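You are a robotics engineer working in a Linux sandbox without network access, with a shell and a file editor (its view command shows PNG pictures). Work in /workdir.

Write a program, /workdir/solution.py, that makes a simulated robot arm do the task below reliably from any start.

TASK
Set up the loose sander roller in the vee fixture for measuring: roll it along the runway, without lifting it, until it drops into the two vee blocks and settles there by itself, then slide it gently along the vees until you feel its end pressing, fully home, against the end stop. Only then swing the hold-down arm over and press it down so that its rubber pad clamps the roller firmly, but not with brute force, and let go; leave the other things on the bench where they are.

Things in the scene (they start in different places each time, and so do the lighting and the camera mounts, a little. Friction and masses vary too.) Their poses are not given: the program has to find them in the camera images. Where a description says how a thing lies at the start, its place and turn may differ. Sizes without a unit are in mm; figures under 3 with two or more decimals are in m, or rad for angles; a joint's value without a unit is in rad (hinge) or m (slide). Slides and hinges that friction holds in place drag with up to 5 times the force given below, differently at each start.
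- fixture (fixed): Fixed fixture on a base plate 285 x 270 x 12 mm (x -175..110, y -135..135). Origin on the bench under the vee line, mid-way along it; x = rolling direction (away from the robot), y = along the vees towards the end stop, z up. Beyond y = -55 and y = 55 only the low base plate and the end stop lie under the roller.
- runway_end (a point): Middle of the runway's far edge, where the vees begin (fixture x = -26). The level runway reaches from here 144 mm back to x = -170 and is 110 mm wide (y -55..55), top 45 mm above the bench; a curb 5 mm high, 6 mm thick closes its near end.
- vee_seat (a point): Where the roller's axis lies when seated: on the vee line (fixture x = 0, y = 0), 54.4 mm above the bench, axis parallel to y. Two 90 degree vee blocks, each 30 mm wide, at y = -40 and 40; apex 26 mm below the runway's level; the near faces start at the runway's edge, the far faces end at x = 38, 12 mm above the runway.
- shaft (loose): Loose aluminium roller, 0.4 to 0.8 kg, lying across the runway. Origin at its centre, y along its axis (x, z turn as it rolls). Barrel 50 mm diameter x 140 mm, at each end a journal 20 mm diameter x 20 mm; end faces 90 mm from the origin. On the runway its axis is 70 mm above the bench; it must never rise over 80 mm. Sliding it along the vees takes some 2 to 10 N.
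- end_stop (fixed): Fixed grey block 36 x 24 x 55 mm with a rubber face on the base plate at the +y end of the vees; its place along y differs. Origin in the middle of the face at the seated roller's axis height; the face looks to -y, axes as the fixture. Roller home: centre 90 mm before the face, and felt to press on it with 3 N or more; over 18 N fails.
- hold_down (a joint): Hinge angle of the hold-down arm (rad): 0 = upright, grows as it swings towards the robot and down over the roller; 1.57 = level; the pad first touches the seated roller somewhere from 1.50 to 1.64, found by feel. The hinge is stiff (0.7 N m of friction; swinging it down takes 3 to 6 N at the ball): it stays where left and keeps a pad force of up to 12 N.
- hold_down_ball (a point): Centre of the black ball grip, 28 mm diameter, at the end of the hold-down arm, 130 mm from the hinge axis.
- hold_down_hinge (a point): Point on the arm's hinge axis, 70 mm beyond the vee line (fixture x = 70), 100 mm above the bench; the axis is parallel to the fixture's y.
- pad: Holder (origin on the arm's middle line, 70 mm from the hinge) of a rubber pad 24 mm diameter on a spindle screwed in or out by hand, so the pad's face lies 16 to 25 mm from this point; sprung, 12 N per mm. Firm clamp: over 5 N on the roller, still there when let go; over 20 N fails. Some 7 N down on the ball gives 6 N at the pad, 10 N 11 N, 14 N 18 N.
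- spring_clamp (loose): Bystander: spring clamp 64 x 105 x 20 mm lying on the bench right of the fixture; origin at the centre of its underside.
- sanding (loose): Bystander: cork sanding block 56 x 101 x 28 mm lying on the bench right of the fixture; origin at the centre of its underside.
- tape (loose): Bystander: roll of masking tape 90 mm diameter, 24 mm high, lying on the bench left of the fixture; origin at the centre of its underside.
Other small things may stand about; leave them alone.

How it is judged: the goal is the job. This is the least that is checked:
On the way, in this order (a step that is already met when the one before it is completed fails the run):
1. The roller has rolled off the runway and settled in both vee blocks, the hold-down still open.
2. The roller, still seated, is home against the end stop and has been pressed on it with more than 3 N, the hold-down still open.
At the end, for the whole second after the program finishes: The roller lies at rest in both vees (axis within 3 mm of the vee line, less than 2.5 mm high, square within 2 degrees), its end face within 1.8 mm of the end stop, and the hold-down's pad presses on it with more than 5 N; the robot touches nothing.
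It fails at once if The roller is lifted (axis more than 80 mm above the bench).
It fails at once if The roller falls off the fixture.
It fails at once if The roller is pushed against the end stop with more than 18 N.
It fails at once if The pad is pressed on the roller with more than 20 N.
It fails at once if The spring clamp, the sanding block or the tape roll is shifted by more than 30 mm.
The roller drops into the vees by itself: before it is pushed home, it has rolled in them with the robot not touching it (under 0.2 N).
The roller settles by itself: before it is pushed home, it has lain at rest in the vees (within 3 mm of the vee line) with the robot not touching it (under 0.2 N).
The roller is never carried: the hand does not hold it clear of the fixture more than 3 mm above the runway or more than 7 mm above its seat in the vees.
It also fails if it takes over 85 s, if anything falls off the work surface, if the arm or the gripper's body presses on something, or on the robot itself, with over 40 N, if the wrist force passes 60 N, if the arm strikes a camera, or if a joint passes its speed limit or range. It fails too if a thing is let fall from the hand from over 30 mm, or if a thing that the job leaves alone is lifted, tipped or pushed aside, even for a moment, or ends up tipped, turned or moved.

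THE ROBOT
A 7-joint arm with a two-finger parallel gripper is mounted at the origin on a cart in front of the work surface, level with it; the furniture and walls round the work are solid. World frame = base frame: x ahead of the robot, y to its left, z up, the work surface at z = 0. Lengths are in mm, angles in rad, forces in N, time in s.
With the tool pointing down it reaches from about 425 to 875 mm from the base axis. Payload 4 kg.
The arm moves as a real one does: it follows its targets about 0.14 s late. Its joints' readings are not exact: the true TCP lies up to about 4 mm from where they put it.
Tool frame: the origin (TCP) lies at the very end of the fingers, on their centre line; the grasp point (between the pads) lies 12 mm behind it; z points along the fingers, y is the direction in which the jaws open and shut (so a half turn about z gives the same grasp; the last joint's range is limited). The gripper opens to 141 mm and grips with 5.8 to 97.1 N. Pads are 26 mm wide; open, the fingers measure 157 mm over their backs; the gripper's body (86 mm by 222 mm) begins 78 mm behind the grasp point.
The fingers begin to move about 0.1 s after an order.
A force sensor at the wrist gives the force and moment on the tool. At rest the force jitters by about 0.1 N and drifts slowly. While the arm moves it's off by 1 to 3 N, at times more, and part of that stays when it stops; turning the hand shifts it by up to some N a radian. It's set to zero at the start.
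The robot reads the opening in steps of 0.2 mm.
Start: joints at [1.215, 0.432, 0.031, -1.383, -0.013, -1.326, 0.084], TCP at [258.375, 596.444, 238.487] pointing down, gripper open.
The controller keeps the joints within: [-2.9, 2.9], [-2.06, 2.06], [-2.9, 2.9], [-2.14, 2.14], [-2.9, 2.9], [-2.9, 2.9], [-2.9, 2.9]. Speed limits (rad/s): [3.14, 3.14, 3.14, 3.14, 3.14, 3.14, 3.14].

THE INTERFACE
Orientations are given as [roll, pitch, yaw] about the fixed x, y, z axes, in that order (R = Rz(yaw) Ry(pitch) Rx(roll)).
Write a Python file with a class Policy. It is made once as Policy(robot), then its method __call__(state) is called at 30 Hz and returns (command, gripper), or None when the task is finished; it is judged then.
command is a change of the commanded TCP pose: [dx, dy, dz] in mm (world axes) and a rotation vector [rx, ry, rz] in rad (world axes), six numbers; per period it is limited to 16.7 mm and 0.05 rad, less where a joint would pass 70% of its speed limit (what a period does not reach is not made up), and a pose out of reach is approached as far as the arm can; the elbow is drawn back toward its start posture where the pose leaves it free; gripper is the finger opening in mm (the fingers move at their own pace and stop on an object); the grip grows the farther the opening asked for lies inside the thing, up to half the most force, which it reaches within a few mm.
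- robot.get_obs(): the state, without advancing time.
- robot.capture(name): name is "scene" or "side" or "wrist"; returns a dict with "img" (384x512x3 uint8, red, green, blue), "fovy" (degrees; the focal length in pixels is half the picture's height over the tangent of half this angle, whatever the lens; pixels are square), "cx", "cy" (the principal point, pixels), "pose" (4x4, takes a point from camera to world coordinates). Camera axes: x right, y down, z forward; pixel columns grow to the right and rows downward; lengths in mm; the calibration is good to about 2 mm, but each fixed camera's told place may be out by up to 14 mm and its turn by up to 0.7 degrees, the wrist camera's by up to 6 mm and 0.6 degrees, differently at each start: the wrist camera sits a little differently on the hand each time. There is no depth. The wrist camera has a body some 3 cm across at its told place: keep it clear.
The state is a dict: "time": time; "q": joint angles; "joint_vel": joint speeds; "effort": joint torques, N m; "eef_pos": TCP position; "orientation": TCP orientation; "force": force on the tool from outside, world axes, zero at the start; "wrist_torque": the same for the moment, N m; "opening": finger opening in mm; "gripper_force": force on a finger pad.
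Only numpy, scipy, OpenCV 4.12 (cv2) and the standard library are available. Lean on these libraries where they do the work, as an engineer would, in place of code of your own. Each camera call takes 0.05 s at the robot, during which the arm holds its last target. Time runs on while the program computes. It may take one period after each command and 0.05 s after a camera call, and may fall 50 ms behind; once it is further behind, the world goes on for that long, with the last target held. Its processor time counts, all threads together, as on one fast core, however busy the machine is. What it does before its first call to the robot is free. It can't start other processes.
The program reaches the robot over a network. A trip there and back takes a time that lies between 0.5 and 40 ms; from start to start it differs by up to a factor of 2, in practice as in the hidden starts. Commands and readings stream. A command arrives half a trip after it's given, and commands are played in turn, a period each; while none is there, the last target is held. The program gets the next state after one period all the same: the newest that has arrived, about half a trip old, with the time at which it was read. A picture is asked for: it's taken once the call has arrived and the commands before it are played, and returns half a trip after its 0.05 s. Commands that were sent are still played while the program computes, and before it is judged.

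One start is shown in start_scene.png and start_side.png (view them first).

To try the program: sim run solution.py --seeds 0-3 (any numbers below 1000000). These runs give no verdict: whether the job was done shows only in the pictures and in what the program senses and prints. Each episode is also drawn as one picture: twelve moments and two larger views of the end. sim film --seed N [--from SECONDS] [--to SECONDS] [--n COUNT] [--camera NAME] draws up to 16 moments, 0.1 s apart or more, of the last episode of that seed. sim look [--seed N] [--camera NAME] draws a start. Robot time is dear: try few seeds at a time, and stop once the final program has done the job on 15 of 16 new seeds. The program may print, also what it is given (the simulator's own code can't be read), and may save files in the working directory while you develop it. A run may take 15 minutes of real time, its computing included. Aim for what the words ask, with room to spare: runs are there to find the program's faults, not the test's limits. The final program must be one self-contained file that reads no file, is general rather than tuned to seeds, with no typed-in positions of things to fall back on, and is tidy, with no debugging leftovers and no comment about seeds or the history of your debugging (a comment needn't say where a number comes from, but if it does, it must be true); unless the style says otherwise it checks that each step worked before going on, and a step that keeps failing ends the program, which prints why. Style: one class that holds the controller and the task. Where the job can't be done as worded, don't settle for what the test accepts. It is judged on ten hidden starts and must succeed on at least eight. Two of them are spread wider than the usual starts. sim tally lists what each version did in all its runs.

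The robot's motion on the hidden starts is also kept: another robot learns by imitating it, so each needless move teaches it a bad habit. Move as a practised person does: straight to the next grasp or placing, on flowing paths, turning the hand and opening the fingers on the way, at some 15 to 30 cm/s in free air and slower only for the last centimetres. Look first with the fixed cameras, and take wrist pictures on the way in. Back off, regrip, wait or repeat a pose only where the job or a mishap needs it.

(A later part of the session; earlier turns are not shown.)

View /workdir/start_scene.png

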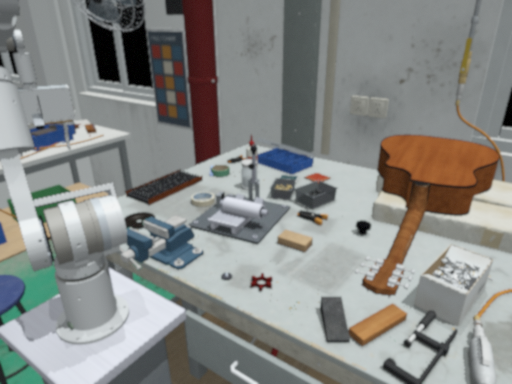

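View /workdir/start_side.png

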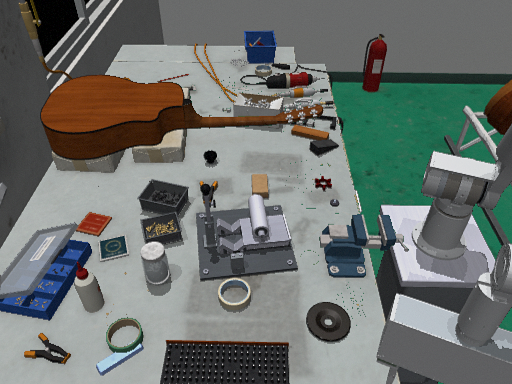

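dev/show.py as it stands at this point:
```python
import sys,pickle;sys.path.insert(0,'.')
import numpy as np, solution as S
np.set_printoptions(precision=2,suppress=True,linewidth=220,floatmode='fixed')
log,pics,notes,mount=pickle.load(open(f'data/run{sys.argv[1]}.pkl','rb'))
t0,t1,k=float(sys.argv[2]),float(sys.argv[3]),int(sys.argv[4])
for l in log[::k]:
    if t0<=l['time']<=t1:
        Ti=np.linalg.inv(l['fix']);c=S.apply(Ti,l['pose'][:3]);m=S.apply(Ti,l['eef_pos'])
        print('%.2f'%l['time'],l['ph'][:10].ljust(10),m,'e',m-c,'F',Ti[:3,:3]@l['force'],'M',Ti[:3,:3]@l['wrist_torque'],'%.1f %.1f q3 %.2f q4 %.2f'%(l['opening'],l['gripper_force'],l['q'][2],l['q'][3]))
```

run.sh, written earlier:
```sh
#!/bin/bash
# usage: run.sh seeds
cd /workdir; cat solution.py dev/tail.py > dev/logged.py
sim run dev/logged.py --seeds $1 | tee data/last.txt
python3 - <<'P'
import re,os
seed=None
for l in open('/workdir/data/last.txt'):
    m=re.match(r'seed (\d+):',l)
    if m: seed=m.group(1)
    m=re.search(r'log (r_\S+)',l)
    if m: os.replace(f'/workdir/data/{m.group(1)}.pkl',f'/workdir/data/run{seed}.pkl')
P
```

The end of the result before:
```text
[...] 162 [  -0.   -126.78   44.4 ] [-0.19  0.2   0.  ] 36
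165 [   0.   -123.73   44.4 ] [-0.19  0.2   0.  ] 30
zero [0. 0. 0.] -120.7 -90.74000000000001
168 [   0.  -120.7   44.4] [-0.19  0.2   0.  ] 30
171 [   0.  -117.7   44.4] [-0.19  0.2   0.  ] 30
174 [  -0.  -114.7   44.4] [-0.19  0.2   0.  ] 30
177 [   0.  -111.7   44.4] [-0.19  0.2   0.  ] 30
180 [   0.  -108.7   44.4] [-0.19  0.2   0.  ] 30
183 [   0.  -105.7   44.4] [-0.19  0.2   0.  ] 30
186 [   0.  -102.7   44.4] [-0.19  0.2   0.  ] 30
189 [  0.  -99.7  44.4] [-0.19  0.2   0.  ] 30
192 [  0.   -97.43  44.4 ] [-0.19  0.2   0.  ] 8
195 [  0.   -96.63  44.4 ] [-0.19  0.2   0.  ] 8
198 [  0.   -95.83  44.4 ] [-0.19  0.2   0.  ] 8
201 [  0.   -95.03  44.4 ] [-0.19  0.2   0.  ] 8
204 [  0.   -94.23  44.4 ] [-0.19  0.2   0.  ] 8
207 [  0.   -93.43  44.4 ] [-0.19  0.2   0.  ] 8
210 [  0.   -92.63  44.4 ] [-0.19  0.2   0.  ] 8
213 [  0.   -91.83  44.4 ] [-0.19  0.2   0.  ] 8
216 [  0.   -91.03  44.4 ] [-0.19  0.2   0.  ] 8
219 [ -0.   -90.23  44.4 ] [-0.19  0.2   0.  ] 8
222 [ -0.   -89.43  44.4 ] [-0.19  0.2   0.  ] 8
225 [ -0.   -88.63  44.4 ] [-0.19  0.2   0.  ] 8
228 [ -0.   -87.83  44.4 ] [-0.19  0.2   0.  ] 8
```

```bash
cd /workdir; dev/run.sh 0-2
```

```text
seed 0: ran (17.96 s)
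  peaks (forces smoothed over 0.04 s; joint_speed as a share of its limit): {'wrist_N': 15.24, 'joint_speed': 0.2}
  printed:
    0.00 roller [-79.36  -31.      0.046] 0.616
    0.00 survey [556.678 -74.797   0.   ] -0.187 -0.152 2.133
    0.00 fingers [-5.256  1.956 -1.472] 0.742
    2.60 refine [557.613 -85.373  -3.203] [-78.56  -26.2     0.046] 1.065 99.16 1.434
    5.12 seated -0.4 -19.6 0.008 0.564
    5.86 zero [ 1.515 -1.206  0.261] -119.1 -90.34
    9.03 home [  0.02  -89.206  43.889] 1.135 7.706
    10.46 ball -0.158 0.9 1.527
    11.40 grip 26.668 40.639 [ 0.091 -0.273  1.407]
    15.30 clamp 1.551 8.325 6.898 [-3.1    0.896 -7.024]
    log r_1799218456_1507
seed 1: ran (17.85 s)
  peaks (forces smoothed over 0.04 s; joint_speed as a share of its limit): {'wrist_N': 15.23, 'joint_speed': 0.18}
  printed:
    0.00 roller [-95.04  -30.04    0.014] 0.636
    0.00 survey [606.76   30.999   0.   ] 0.177 0.042 1.655
    0.00 fingers [-4.356 -3.696 -0.384] 0.728
    2.41 refine [607.276  33.632  -2.33 ] [-91.84  -26.04    0.049] 1.047 92.4 1.288
    4.92 seated -0.4 -18.84 0.008 0.526
    5.67 zero [-0.147  0.343 -0.058] -118.34 -97.1
    8.30 home [  0.188 -96.628  43.827] 1.928 6.659
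    9.73 ball 0.036 1.5 0.935
    10.68 grip 26.668 41.186 [-0.533 -3.142 -0.454]
    15.18 clamp 1.61 7.61 6.805 [-5.274  0.236 -5.099]
    log r_1799218457_1509
seed 2: ran (12.48 s)
  peaks (forces smoothed over 0.04 s; joint_speed as a share of its limit): {'wrist_N': 21.75, 'joint_speed': 0.15}
  printed:
    0.00 roller [-106.08   -40.12     0.014] 0.581
    0.00 survey [599.033 -14.723   0.   ] -0.161 -0.088 2.162
    0.00 fingers [-6.096  1.356  1.216] 0.704
    2.47 refine [576.991 -30.527  -2.928] [-105.28   -32.92     0.014] 0.983 96.16 1.464
    5.11 seated 6.0 -44.52 -0.02 0.332
    5.89 seated 1.8 -41.12 -0.028 0.441
    6.97 zero [-0.288 -1.054  0.601] -140.62 -93.34
    11.03 home [   4.007 -100.725   48.998] 12.609 3.812
    Stopped: the roller is not felt to press on the end stop.
    log r_1799218444_1508
seed 0 drawn, picture: /workdir/pics/film_9_0.png
seed 1 drawn, picture: /workdir/pics/film_9_1.png
seed 2 drawn, picture: /workdir/pics/film_9_2.png
3 run
```

```bash
cd /workdir; sim film --seed 2 --from 3.4 --to 6.4 --n 16 --camera wrist; sim film --seed 2 --from 3.6 --to 5.1 --n 16 --camera side; python3 dev/show.py 2 3.2 4.4 1; python3 dev/show.py 2 6.8 11.2 4
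```

View /workdir/pics/film_9_2.png

```text
picture: /workdir/pics/part_2_2.png
picture: /workdir/pics/part_3_2.png
3.21 roll/strok [-134.76  -12.87  139.98] e [16.57 17.30 34.57] F [-0.54 -1.51  0.07] M [-0.05 -0.01 -0.00] 74.8 0.0 q3 -0.40 q4 -1.93
3.24 roll/strok [-138.19  -16.90  134.26] e [14.19 14.63 35.22] F [ 0.01 -1.85 -0.32] M [-0.06 -0.00  0.01] 72.0 0.0 q3 -0.40 q4 -1.95
3.27 roll/strok [-141.34  -20.65  128.40] e [11.60 11.72 35.32] F [-0.60 -0.82 -0.92] M [-0.05  0.00 -0.00] 69.4 0.0 q3 -0.40 q4 -1.96
3.31 roll/strok [-144.05  -23.88  122.40] e [ 9.10  8.92 34.81] F [ 0.01 -2.22  0.67] M [-0.07 -0.01 -0.01] 66.8 0.0 q3 -0.40 q4 -1.97
3.34 roll/strok [-146.35  -26.64  116.26] e [ 6.74  6.28 33.61] F [ 0.60 -1.22  1.16] M [-0.08 -0.01  0.00] 64.9 0.0 q3 -0.40 q4 -1.98
3.38 roll/strok [-148.21  -28.87  110.07] e [ 4.73  4.05 32.10] F [-1.13 -1.21  0.91] M [-0.04  0.00  0.00] 63.2 0.0 q3 -0.40 q4 -1.99
3.41 roll/strok [-149.65  -30.94  104.01] e [ 3.13  1.98 30.71] F [-1.21 -0.31  0.28] M [-0.04 -0.02  0.00] 62.1 0.0 q3 -0.40 q4 -2.00
3.44 roll/strok [-150.64  -32.77   98.25] e [ 1.98  0.15 29.61] F [-1.18 -0.77  0.39] M [-0.10 -0.02 -0.02] 61.1 0.0 q3 -0.40 q4 -2.00
3.48 roll/strok [-151.26  -34.03   92.78] e [ 1.21 -1.11 28.62] F [-1.40 -1.25 -0.44] M [-0.10 -0.05 -0.00] 60.7 0.0 q3 -0.40 q4 -2.01
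3.51 roll/strok [-151.57  -34.63   87.56] e [ 0.78 -1.71 27.13] F [ 0.07 -0.26  0.41] M [-0.05 -0.04  0.01] 60.2 0.0 q3 -0.40 q4 -2.02
3.54 roll/strok [-151.64  -34.95   82.58] e [ 0.62 -2.03 25.10] F [0.81 0.35 0.05] M [-0.02 -0.05 -0.01] 60.2 0.0 q3 -0.40 q4 -2.02
3.58 roll/strok [-151.59  -35.11   77.73] e [ 0.59 -2.19 22.42] F [ 0.28 -0.02  0.37] M [-0.02 -0.07  0.01] 60.2 0.0 q3 -0.40 q4 -2.03
3.61 roll/strok [-151.54  -35.25   73.08] e [ 0.41 -2.33 19.29] F [-0.41 -0.74 -0.25] M [-0.01 -0.08 -0.01] 59.9 0.0 q3 -0.40 q4 -2.03
3.64 roll/strok [-151.55  -35.33   68.79] e [-0.68 -2.41 15.26] F [-0.35 -1.41  0.22] M [-0.02 -0.07 -0.02] 59.9 0.0 q3 -0.39 q4 -2.03
3.67 roll/strok [-151.60  -35.25   64.96] e [-1.93 -2.33 10.38] F [-0.37 -1.70 -0.23] M [-0.02 -0.07 -0.01] 59.9 0.0 q3 -0.39 q4 -2.04
3.71 roll/strok [-151.67  -35.07   61.64] e [-3.53 -2.15  5.41] F [-0.32 -0.80 -0.66] M [-0.00 -0.06 -0.00] 59.9 0.0 q3 -0.39 q4 -2.04
3.74 roll/strok [-151.63  -34.84   59.06] e [-5.56 -1.92  0.61] F [-0.58 -0.71 -0.98] M [-0.01 -0.04  0.00] 59.9 0.0 q3 -0.39 q4 -2.04
3.77 roll/strok [-151.37  -34.62   57.32] e [-7.89 -1.70 -3.91] F [-1.08  0.13 -0.65] M [ 0.01 -0.04  0.02] 59.9 0.0 q3 -0.39 q4 -2.04
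3.81 roll/strok [-151.16  -34.54   56.29] e [-10.80  -1.62  -8.30] F [ 0.60  0.41 -0.13] M [-0.00 -0.20 -0.01] 59.9 0.0 q3 -0.38 q4 -2.04
3.84 roll/strok [-151.35  -34.54   55.82] e [-14.29  -1.62 -12.30] F [-1.63 -0.23 -1.08] M [-0.03 -0.00 -0.00] 59.9 0.0 q3 -0.38 q4 -2.04
3.88 roll/strok [-150.71  -34.43   56.43] e [-16.94  -1.51 -15.24] F [-1.54 -0.28 -0.70] M [-0.03  0.03  0.02] 59.9 0.0 q3 -0.38 q4 -2.04
3.91 roll/strok [-149.16  -34.09   58.01] e [-18.70  -1.17 -17.20] F [-1.57  0.18 -0.16] M [-0.03  0.03  0.00] 59.9 0.0 q3 -0.38 q4 -2.03
3.94 roll/strok [-146.70  -33.54   60.25] e [-19.53  -0.62 -18.50] F [-0.43  0.61 -0.58] M [0.02 0.02 0.00] 59.9 0.0 q3 -0.38 q4 -2.02
3.98 roll/strok [-143.74  -33.20   62.99] e [-19.86  -0.28 -19.30] F [-0.90  0.45  1.16] M [-0.01  0.07  0.05] 59.9 0.2 q3 -0.38 q4 -2.01
4.01 roll/strok [-140.94  -32.91   66.01] e [-20.37   0.01 -19.82] F [ 0.30  0.53 -3.28] M [ 0.00  0.15 -0.01] 59.9 0.9 q3 -0.38 q4 -2.00
4.04 roll/strok [-137.70  -32.60   69.26] e [-20.42   0.32 -20.11] F [ 0.63 -0.62 -0.76] M [-0.01 -0.01  0.01] 59.9 0.0 q3 -0.38 q4 -1.99
4.08 roll/strok [-133.87  -32.47   72.62] e [-19.89   0.45 -20.29] F [ 0.48 -0.45 -0.63] M [-0.08  0.04 -0.07] 59.9 0.3 q3 -0.38 q4 -1.98
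4.11 roll/strok [-129.94  -32.39   76.09] e [-19.30   0.67 -20.33] F [-1.25 -0.67  0.47] M [-0.02  0.01 -0.01] 59.9 0.1 q3 -0.38 q4 -1.97
4.14 roll/strok [-125.54  -32.31   79.40] e [-18.40   1.41 -20.34] F [-1.66 -0.53  0.11] M [-0.02  0.01 -0.01] 59.9 0.1 q3 -0.38 q4 -1.96
4.17 roll/strok [-121.58  -32.21   82.90] e [-17.95   2.79 -19.77] F [-1.45 -0.30  0.10] M [ 0.01 -0.13  0.00] 59.9 0.0 q3 -0.38 q4 -1.95
4.21 roll/strok [-118.28  -32.17   86.38] e [-17.96   4.69 -18.64] F [-0.74  0.23  0.43] M [-0.02 -0.06 -0.00] 59.9 0.0 q3 -0.38 q4 -1.94
4.24 roll/strok [-115.02  -32.14   89.69] e [-17.87   7.15 -17.15] F [-0.19 -0.47 -0.12] M [ 0.02 -0.07 -0.00] 59.9 0.0 q3 -0.38 q4 -1.93
4.28 roll/strok [-111.68  -32.23   92.98] e [-17.60  10.11 -15.18] F [0.12 0.14 0.81] M [-0.01 -0.08  0.01] 59.9 0.0 q3 -0.38 q4 -1.92
4.31 roll/strok [-108.35  -32.43   96.02] e [-17.28  13.63 -12.95] F [ 0.27 -0.17  0.45] M [ 0.01 -0.07 -0.01] 59.7 0.0 q3 -0.38 q4 -1.91
4.34 roll/strok [-105.07  -32.77   98.68] e [-16.99  17.79 -10.55] F [0.47 0.04 0.55] M [-0.01 -0.09 -0.01] 59.2 0.0 q3 -0.38 q4 -1.90
4.38 roll/strok [-101.92  -33.26  100.97] e [-16.89  22.66  -8.07] F [-1.12  2.52  0.31] M [ 0.31 -0.04 -0.00] 58.3 0.0 q3 -0.38 q4 -1.90
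6.90 slide_home [  -1.58 -151.30   44.96] e [-1.58 -8.66  0.56] F [-0.40 -0.44 -0.15] M [0.03 0.26 0.00] 0.5 0.0 q3 -0.26 q4 -1.92
7.03 slide_home [   0.04 -148.35   45.12] e [ 0.04 -9.73  0.72] F [-1.47 -3.22  1.36] M [-0.64  0.41 -0.10] 0.5 1.0 q3 -0.26 q4 -1.92
7.17 slide_home [   1.70 -143.66   45.33] e [ 1.70 -9.04  0.93] F [-0.22 -3.95  1.91] M [-0.83  0.28 -0.18] 0.5 1.3 q3 -0.26 q4 -1.92
7.30 slide_home [   1.84 -138.12   44.67] e [ 1.84 -7.50  0.27] F [-0.21 -4.42  3.55] M [-0.88  0.21 -0.18] 0.5 2.1 q3 -0.26 q4 -1.92
7.43 slide_home [   1.08 -133.56   43.85] e [ 1.08 -6.94 -0.55] F [-0.30 -5.33  4.53] M [-1.01  0.15 -0.19] 0.5 2.7 q3 -0.26 q4 -1.92
7.57 slide_home [  -0.10 -128.82   43.48] e [-0.10 -6.20 -0.92] F [-0.64 -5.05  2.53] M [-1.06  0.26 -0.20] 0.5 1.8 q3 -0.25 q4 -1.93
7.70 slide_home [  -0.43 -124.53   43.65] e [-0.43 -5.91 -0.75] F [-0.57 -5.35  1.57] M [-1.14  0.27 -0.22] 0.5 1.8 q3 -0.25 q4 -1.93
7.83 slide_home [  -0.27 -120.91   44.05] e [-0.27 -6.29 -0.35] F [-0.48 -6.44  1.70] M [-1.24  0.25 -0.23] 0.5 2.0 q3 -0.25 q4 -1.93
7.97 slide_home [  -0.58 -119.43   44.54] e [-0.58 -8.81  0.14] F [-0.32 -6.05  2.07] M [-1.20  0.23 -0.24] 0.5 2.1 q3 -0.26 q4 -1.93
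8.10 slide_home [  -0.59 -116.69   44.80] e [ -0.59 -10.07   0.40] F [-0.19 -6.75  3.75] M [-1.40  0.21 -0.30] 0.5 3.0 q3 -0.26 q4 -1.93
8.23 slide_home [  -0.05 -113.65   45.29] e [ -0.05 -11.03   0.89] F [-0.60 -8.28  4.21] M [-1.71  0.10 -0.36] 0.5 4.1 q3 -0.26 q4 -1.93
8.37 slide_home [   1.26 -110.80   45.89] e [  1.26 -12.18   1.49] F [-0.93 -9.38  5.35] M [-1.95  0.11 -0.43] 0.5 4.9 q3 -0.26 q4 -1.93
8.50 slide_home [   2.42 -107.93   46.57] e [  2.42 -12.44   2.17] F [ -0.09 -11.55   6.84] M [-2.29  0.01 -0.50] 0.5 6.1 q3 -0.26 q4 -1.94
8.63 slide_home [   2.98 -105.48   47.15] e [  2.98 -10.40   2.75] F [ -0.29 -12.71   8.80] M [-2.57 -0.09 -0.58] 0.5 7.2 q3 -0.26 q4 -1.94
8.77 slide_home [   3.08 -105.15   47.47] e [  3.08 -10.48   3.07] F [ -0.45 -12.77   8.57] M [-2.58 -0.10 -0.57] 0.5 7.0 q3 -0.26 q4 -1.94
8.90 slide_home [   3.06 -105.07   47.59] e [  3.06 -10.79   3.19] F [ -0.26 -13.23   9.03] M [-2.73 -0.09 -0.59] 0.5 7.2 q3 -0.26 q4 -1.94
9.03 slide_home [   3.13 -104.53   47.68] e [  3.13 -10.66   3.28] F [ -0.71 -13.52   9.36] M [-2.79 -0.09 -0.61] 0.5 7.6 q3 -0.25 q4 -1.94
9.17 slide_home [   3.19 -104.10   47.79] e [  3.19 -10.63   3.39] F [ -0.55 -14.18   9.88] M [-2.88 -0.11 -0.64] 0.5 7.8 q3 -0.25 q4 -1.94
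9.30 slide_home [   3.31 -103.71   47.93] e [  3.31 -10.64   3.53] F [ -0.57 -14.48  10.23] M [-2.95 -0.12 -0.66] 0.5 8.1 q3 -0.25 q4 -1.94
9.43 slide_home [   3.42 -103.29   48.06] e [  3.42 -10.61   3.66] F [ -0.64 -14.40  11.00] M [-3.02 -0.13 -0.67] 0.5 8.3 q3 -0.25 q4 -1.94
9.57 slide_home [   3.50 -103.00   48.17] e [  3.50 -10.73   3.77] F [ -0.80 -15.06  11.26] M [-3.08 -0.15 -0.71] 0.5 8.4 q3 -0.25 q4 -1.94
9.70 slide_home [   3.54 -102.82   48.23] e [  3.54 -10.95   3.83] F [ -0.82 -15.27  11.58] M [-3.12 -0.14 -0.69] 0.5 8.6 q3 -0.25 q4 -1.94
9.83 slide_home [   3.60 -102.57   48.33] e [  3.60 -11.13   3.93] F [ -0.90 -15.41  11.75] M [-3.19 -0.14 -0.71] 0.5 8.7 q3 -0.25 q4 -1.94
9.97 slide_home [   3.68 -102.35   48.40] e [  3.68 -11.37   4.00] F [ -1.03 -15.81  11.93] M [-3.22 -0.16 -0.73] 0.5 8.9 q3 -0.24 q4 -1.94
10.10 slide_home [   3.69 -102.14   48.48] e [  3.69 -11.56   4.08] F [ -0.96 -15.88  11.89] M [-3.27 -0.17 -0.73] 0.5 9.0 q3 -0.24 q4 -1.94
10.23 slide_home [   3.74 -101.93   48.57] e [  3.74 -11.75   4.17] F [ -1.05 -16.32  12.27] M [-3.31 -0.17 -0.73] 0.5 9.2 q3 -0.24 q4 -1.94
10.37 slide_home [   3.79 -101.68   48.64] e [  3.79 -11.90   4.24] F [ -0.99 -16.44  12.51] M [-3.37 -0.16 -0.74] 0.5 9.3 q3 -0.24 q4 -1.94
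10.50 slide_home [   3.85 -101.46   48.71] e [  3.85 -12.08   4.31] F [ -1.10 -16.65  12.71] M [-3.42 -0.18 -0.76] 0.5 9.4 q3 -0.24 q4 -1.94
10.63 slide_home [   3.90 -101.26   48.79] e [  3.90 -12.28   4.39] F [ -1.11 -16.93  12.65] M [-3.47 -0.17 -0.77] 0.5 9.6 q3 -0.24 q4 -1.94
10.77 slide_home [   3.96 -101.02   48.89] e [  3.96 -12.44   4.49] F [ -0.88 -17.11  13.27] M [-3.52 -0.18 -0.78] 0.5 9.7 q3 -0.24 q4 -1.94
10.90 slide_home [   3.98 -100.84   48.92] e [  3.98 -12.36   4.52] F [ -0.93 -17.36  13.67] M [-3.57 -0.18 -0.78] 0.5 9.9 q3 -0.24 q4 -1.94
11.03            [   4.01 -100.73   49.00] e [  4.01 -12.25   4.60] F [ -0.82 -17.64  13.55] M [-3.58 -0.17 -0.79] 0.5 9.9 q3 -0.24 q4 -1.94
```

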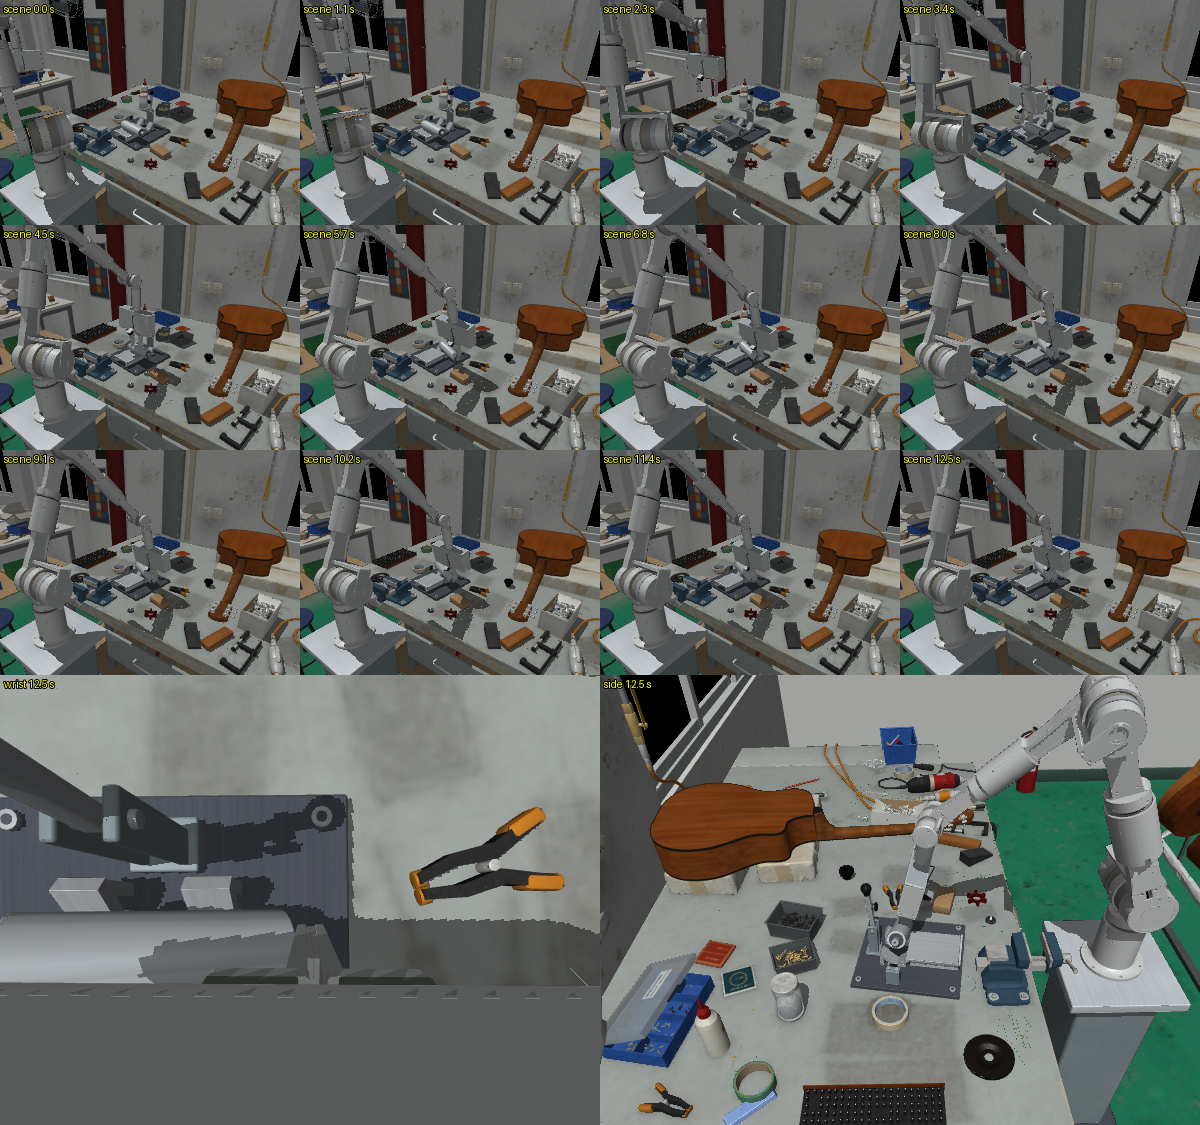

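View /workdir/pics/part_2_2.png

```bash
cd /workdir; sim film --seed 2 --from 3.8 --to 5.3 --n 16 --camera wrist; sim film --seed 0 --from 3.7 --to 5.2 --n 16 --camera wrist; python3 dev/show.py 0 3.7 4.3 1;python3 dev/show.py 1 3.5 4.1 1
```

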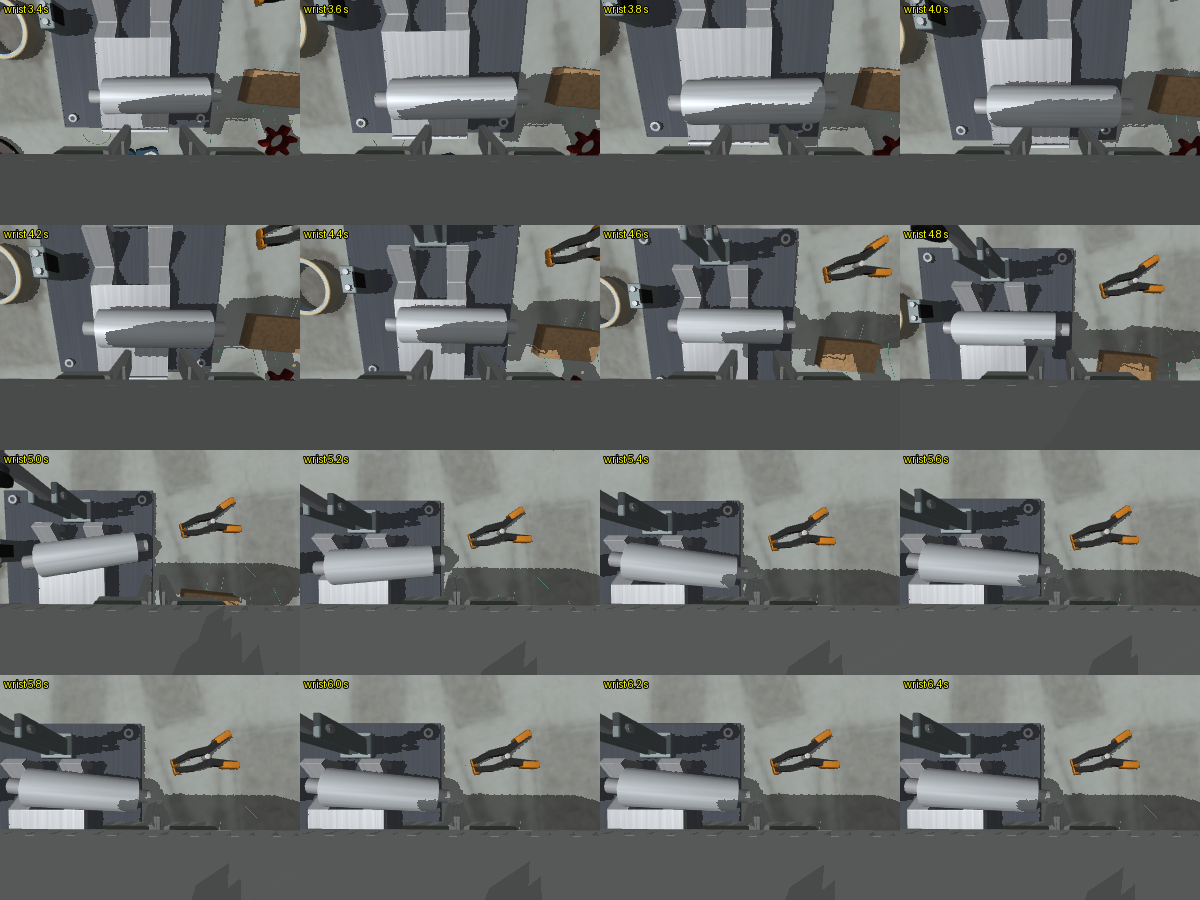

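```text
picture: /workdir/pics/part_4_2.png
picture: /workdir/pics/part_5_0.png
3.72 roll/strok [-125.32  -28.23   67.00] e [-1.45 -2.03 13.01] F [ 0.73 -1.33 -0.91] M [-0.06 -0.05 -0.02] 59.9 0.0 q3 -0.44 q4 -2.03
3.75 roll/strok [-125.35  -28.18   63.42] e [-2.80 -1.98  8.04] F [ 0.84 -0.81 -1.30] M [-0.04 -0.04 -0.01] 59.9 0.0 q3 -0.43 q4 -2.03
3.78 roll/strok [-125.39  -28.01   60.44] e [-4.67 -1.81  3.09] F [ 0.90 -1.17 -0.47] M [-0.04 -0.02 -0.01] 59.9 0.0 q3 -0.43 q4 -2.03
3.82 roll/strok [-125.25  -27.81   58.24] e [-6.90 -1.61 -1.65] F [ 1.44 -0.75 -1.32] M [-0.05 -0.02 -0.01] 59.9 0.0 q3 -0.43 q4 -2.03
3.85 roll/strok [-124.87  -27.65   56.91] e [-9.42 -1.45 -6.09] F [ 1.94 -0.82 -0.64] M [-0.02 -0.14 -0.01] 59.9 0.0 q3 -0.43 q4 -2.03
3.88 roll/strok [-124.98  -27.58   56.14] e [-12.81  -1.38 -10.39] F [ 0.84 -0.72 -1.21] M [-0.03 -0.03  0.01] 59.9 0.0 q3 -0.43 q4 -2.03
3.92 roll/strok [-125.32  -27.45   56.20] e [-16.47  -1.25 -13.88] F [ 0.51 -0.90 -2.02] M [-0.07 -0.01 -0.01] 59.9 0.0 q3 -0.43 q4 -2.03
3.95 roll/strok [-124.75  -27.14   57.24] e [-19.20  -0.94 -16.40] F [-0.65 -0.98 -2.27] M [-0.08  0.08 -0.01] 59.9 0.0 q3 -0.43 q4 -2.02
3.98 roll/strok [-122.40  -26.70   59.11] e [-20.16  -0.50 -18.08] F [-0.74 -0.61 -0.63] M [-0.04  0.04 -0.01] 59.9 0.0 q3 -0.43 q4 -2.02
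4.02 roll/strok [-119.19  -26.29   61.75] e [-20.25  -0.09 -18.98] F [-0.20  0.30 -0.32] M [-0.00  0.01 -0.02] 59.9 0.0 q3 -0.43 q4 -2.01
4.05 roll/strok [-116.27  -25.94   64.57] e [-20.63   0.26 -19.72] F [-0.13 -1.07 -1.56] M [-0.08  0.06 -0.01] 59.9 0.0 q3 -0.43 q4 -2.00
4.08 roll/strok [-112.58  -25.63   67.81] e [-20.26   0.57 -20.03] F [ 1.11 -1.56 -0.79] M [-0.02  0.02 -0.01] 59.9 0.1 q3 -0.43 q4 -1.99
4.12 roll/strok [-108.72  -25.41   71.26] e [-19.70   0.79 -20.13] F [ 1.37 -1.67  0.23] M [-0.07  0.03 -0.02] 59.9 0.2 q3 -0.43 q4 -1.98
4.15 roll/strok [-104.92  -25.17   74.79] e [-19.21   1.06 -20.15] F [ 1.07 -1.22 -0.43] M [-0.02 -0.02 -0.01] 59.9 0.0 q3 -0.43 q4 -1.97
4.18 roll/strok [-101.07  -25.00   78.21] e [-18.76   1.69 -20.18] F [ 1.24 -1.88 -0.18] M [-0.02 -0.03  0.01] 59.9 0.0 q3 -0.43 q4 -1.96
4.22 roll/strok [-97.02 -24.81  81.61] e [-18.03   2.99 -19.88] F [ 1.35 -1.53  0.46] M [-0.01 -0.05 -0.01] 59.9 0.0 q3 -0.43 q4 -1.95
4.25 roll/strok [-92.98 -24.68  85.07] e [-16.98   4.81 -18.94] F [ 2.46 -1.64  0.07] M [-0.04 -0.20 -0.03] 59.9 0.0 q3 -0.42 q4 -1.94
4.28 roll/strok [-89.56 -24.46  88.52] e [-16.29   7.29 -17.48] F [ 1.03 -0.70 -0.05] M [-0.02 -0.05  0.00] 59.9 0.0 q3 -0.42 q4 -1.92
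3.52 roll/strok [-140.25  -28.05   64.72] e [-4.25 -2.01  9.81] F [-1.85  0.37 -0.56] M [-0.01  0.03  0.01] 59.9 0.0 q3 -0.34 q4 -1.97
3.55 roll/strok [-140.06  -27.89   61.50] e [-5.73 -1.85  4.79] F [-0.67  0.56 -1.45] M [-0.01  0.02  0.01] 59.9 0.0 q3 -0.33 q4 -1.97
3.58 roll/strok [-139.79  -27.70   59.00] e [-7.66 -1.66 -0.08] F [-1.18  0.18 -1.92] M [-0.00  0.05  0.02] 59.9 0.0 q3 -0.33 q4 -1.98
3.62 roll/strok [-139.26  -27.49   57.39] e [-9.88 -1.45 -4.64] F [-0.40 -0.04 -1.58] M [-0.00  0.03  0.00] 59.9 0.0 q3 -0.33 q4 -1.98
3.65 roll/strok [-138.58  -27.34   56.38] e [-12.41  -1.30  -9.10] F [-0.50  0.19 -1.44] M [-0.00 -0.00 -0.02] 59.9 0.0 q3 -0.33 q4 -1.98
3.68 roll/strok [-138.18  -27.10   56.07] e [-15.31  -1.06 -12.95] F [-0.97 -0.04 -2.01] M [-0.01  0.03  0.01] 59.9 0.0 q3 -0.33 q4 -1.97
3.72 roll/strok [-137.44  -26.63   56.80] e [-17.86  -0.59 -15.76] F [-1.64  0.00 -1.91] M [-0.02  0.12 -0.00] 59.9 0.0 q3 -0.33 q4 -1.97
3.75 roll/strok [-135.37  -26.15   58.44] e [-19.09  -0.11 -17.66] F [-0.38  0.52 -1.44] M [0.04 0.11 0.00] 59.9 0.0 q3 -0.33 q4 -1.96
3.78 roll/strok [-132.48  -25.89   60.89] e [-19.49   0.15 -18.75] F [-0.63  1.00 -0.53] M [0.02 0.07 0.00] 59.9 0.0 q3 -0.33 q4 -1.96
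3.82 roll/strok [-129.74  -25.71   63.60] e [-20.05   0.33 -19.57] F [-1.55  1.05 -1.01] M [0.10 0.20 0.01] 59.9 0.1 q3 -0.33 q4 -1.95
3.85 roll/strok [-126.41  -25.56   66.64] e [-20.01   0.48 -20.08] F [-1.02  1.13 -1.53] M [0.10 0.13 0.06] 59.9 0.1 q3 -0.33 q4 -1.94
3.88 roll/strok [-122.77  -25.47   70.01] e [-19.67   0.57 -20.25] F [-1.99  0.40  0.57] M [0.12 0.23 0.04] 59.9 0.5 q3 -0.32 q4 -1.93
3.92 roll/strok [-119.05  -25.41   73.47] e [-19.24   0.64 -20.33] F [-2.45  0.87 -0.39] M [0.05 0.18 0.02] 59.9 0.4 q3 -0.32 q4 -1.92
3.95 roll/strok [-115.22  -25.29   76.89] e [-18.77   1.01 -20.38] F [-1.96  0.08 -2.16] M [-0.01  0.01  0.00] 59.9 0.0 q3 -0.32 q4 -1.91
3.98 roll/strok [-111.43  -25.16   80.33] e [-18.45   2.00 -20.21] F [-1.03  0.79 -0.50] M [ 0.01 -0.01 -0.00] 59.9 0.0 q3 -0.32 q4 -1.90
4.02 roll/strok [-107.87  -25.02   83.76] e [-18.16   3.61 -19.51] F [-0.81  0.62 -0.61] M [-0.00  0.00  0.02] 59.9 0.0 q3 -0.32 q4 -1.88
4.05 roll/strok [-104.40  -24.88   87.15] e [-17.73   5.79 -18.31] F [-0.18  0.95  0.14] M [0.01 0.00 0.00] 59.9 0.0 q3 -0.31 q4 -1.87
4.08 roll/strok [-101.01  -24.70   90.53] e [-17.21   8.59 -16.60] F [-0.72  0.24 -0.13] M [0.01 0.02 0.01] 59.9 0.0 q3 -0.31 q4 -1.86
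```

View /workdir/pics/part_4_2.png

View /workdir/pics/part_5_0.png

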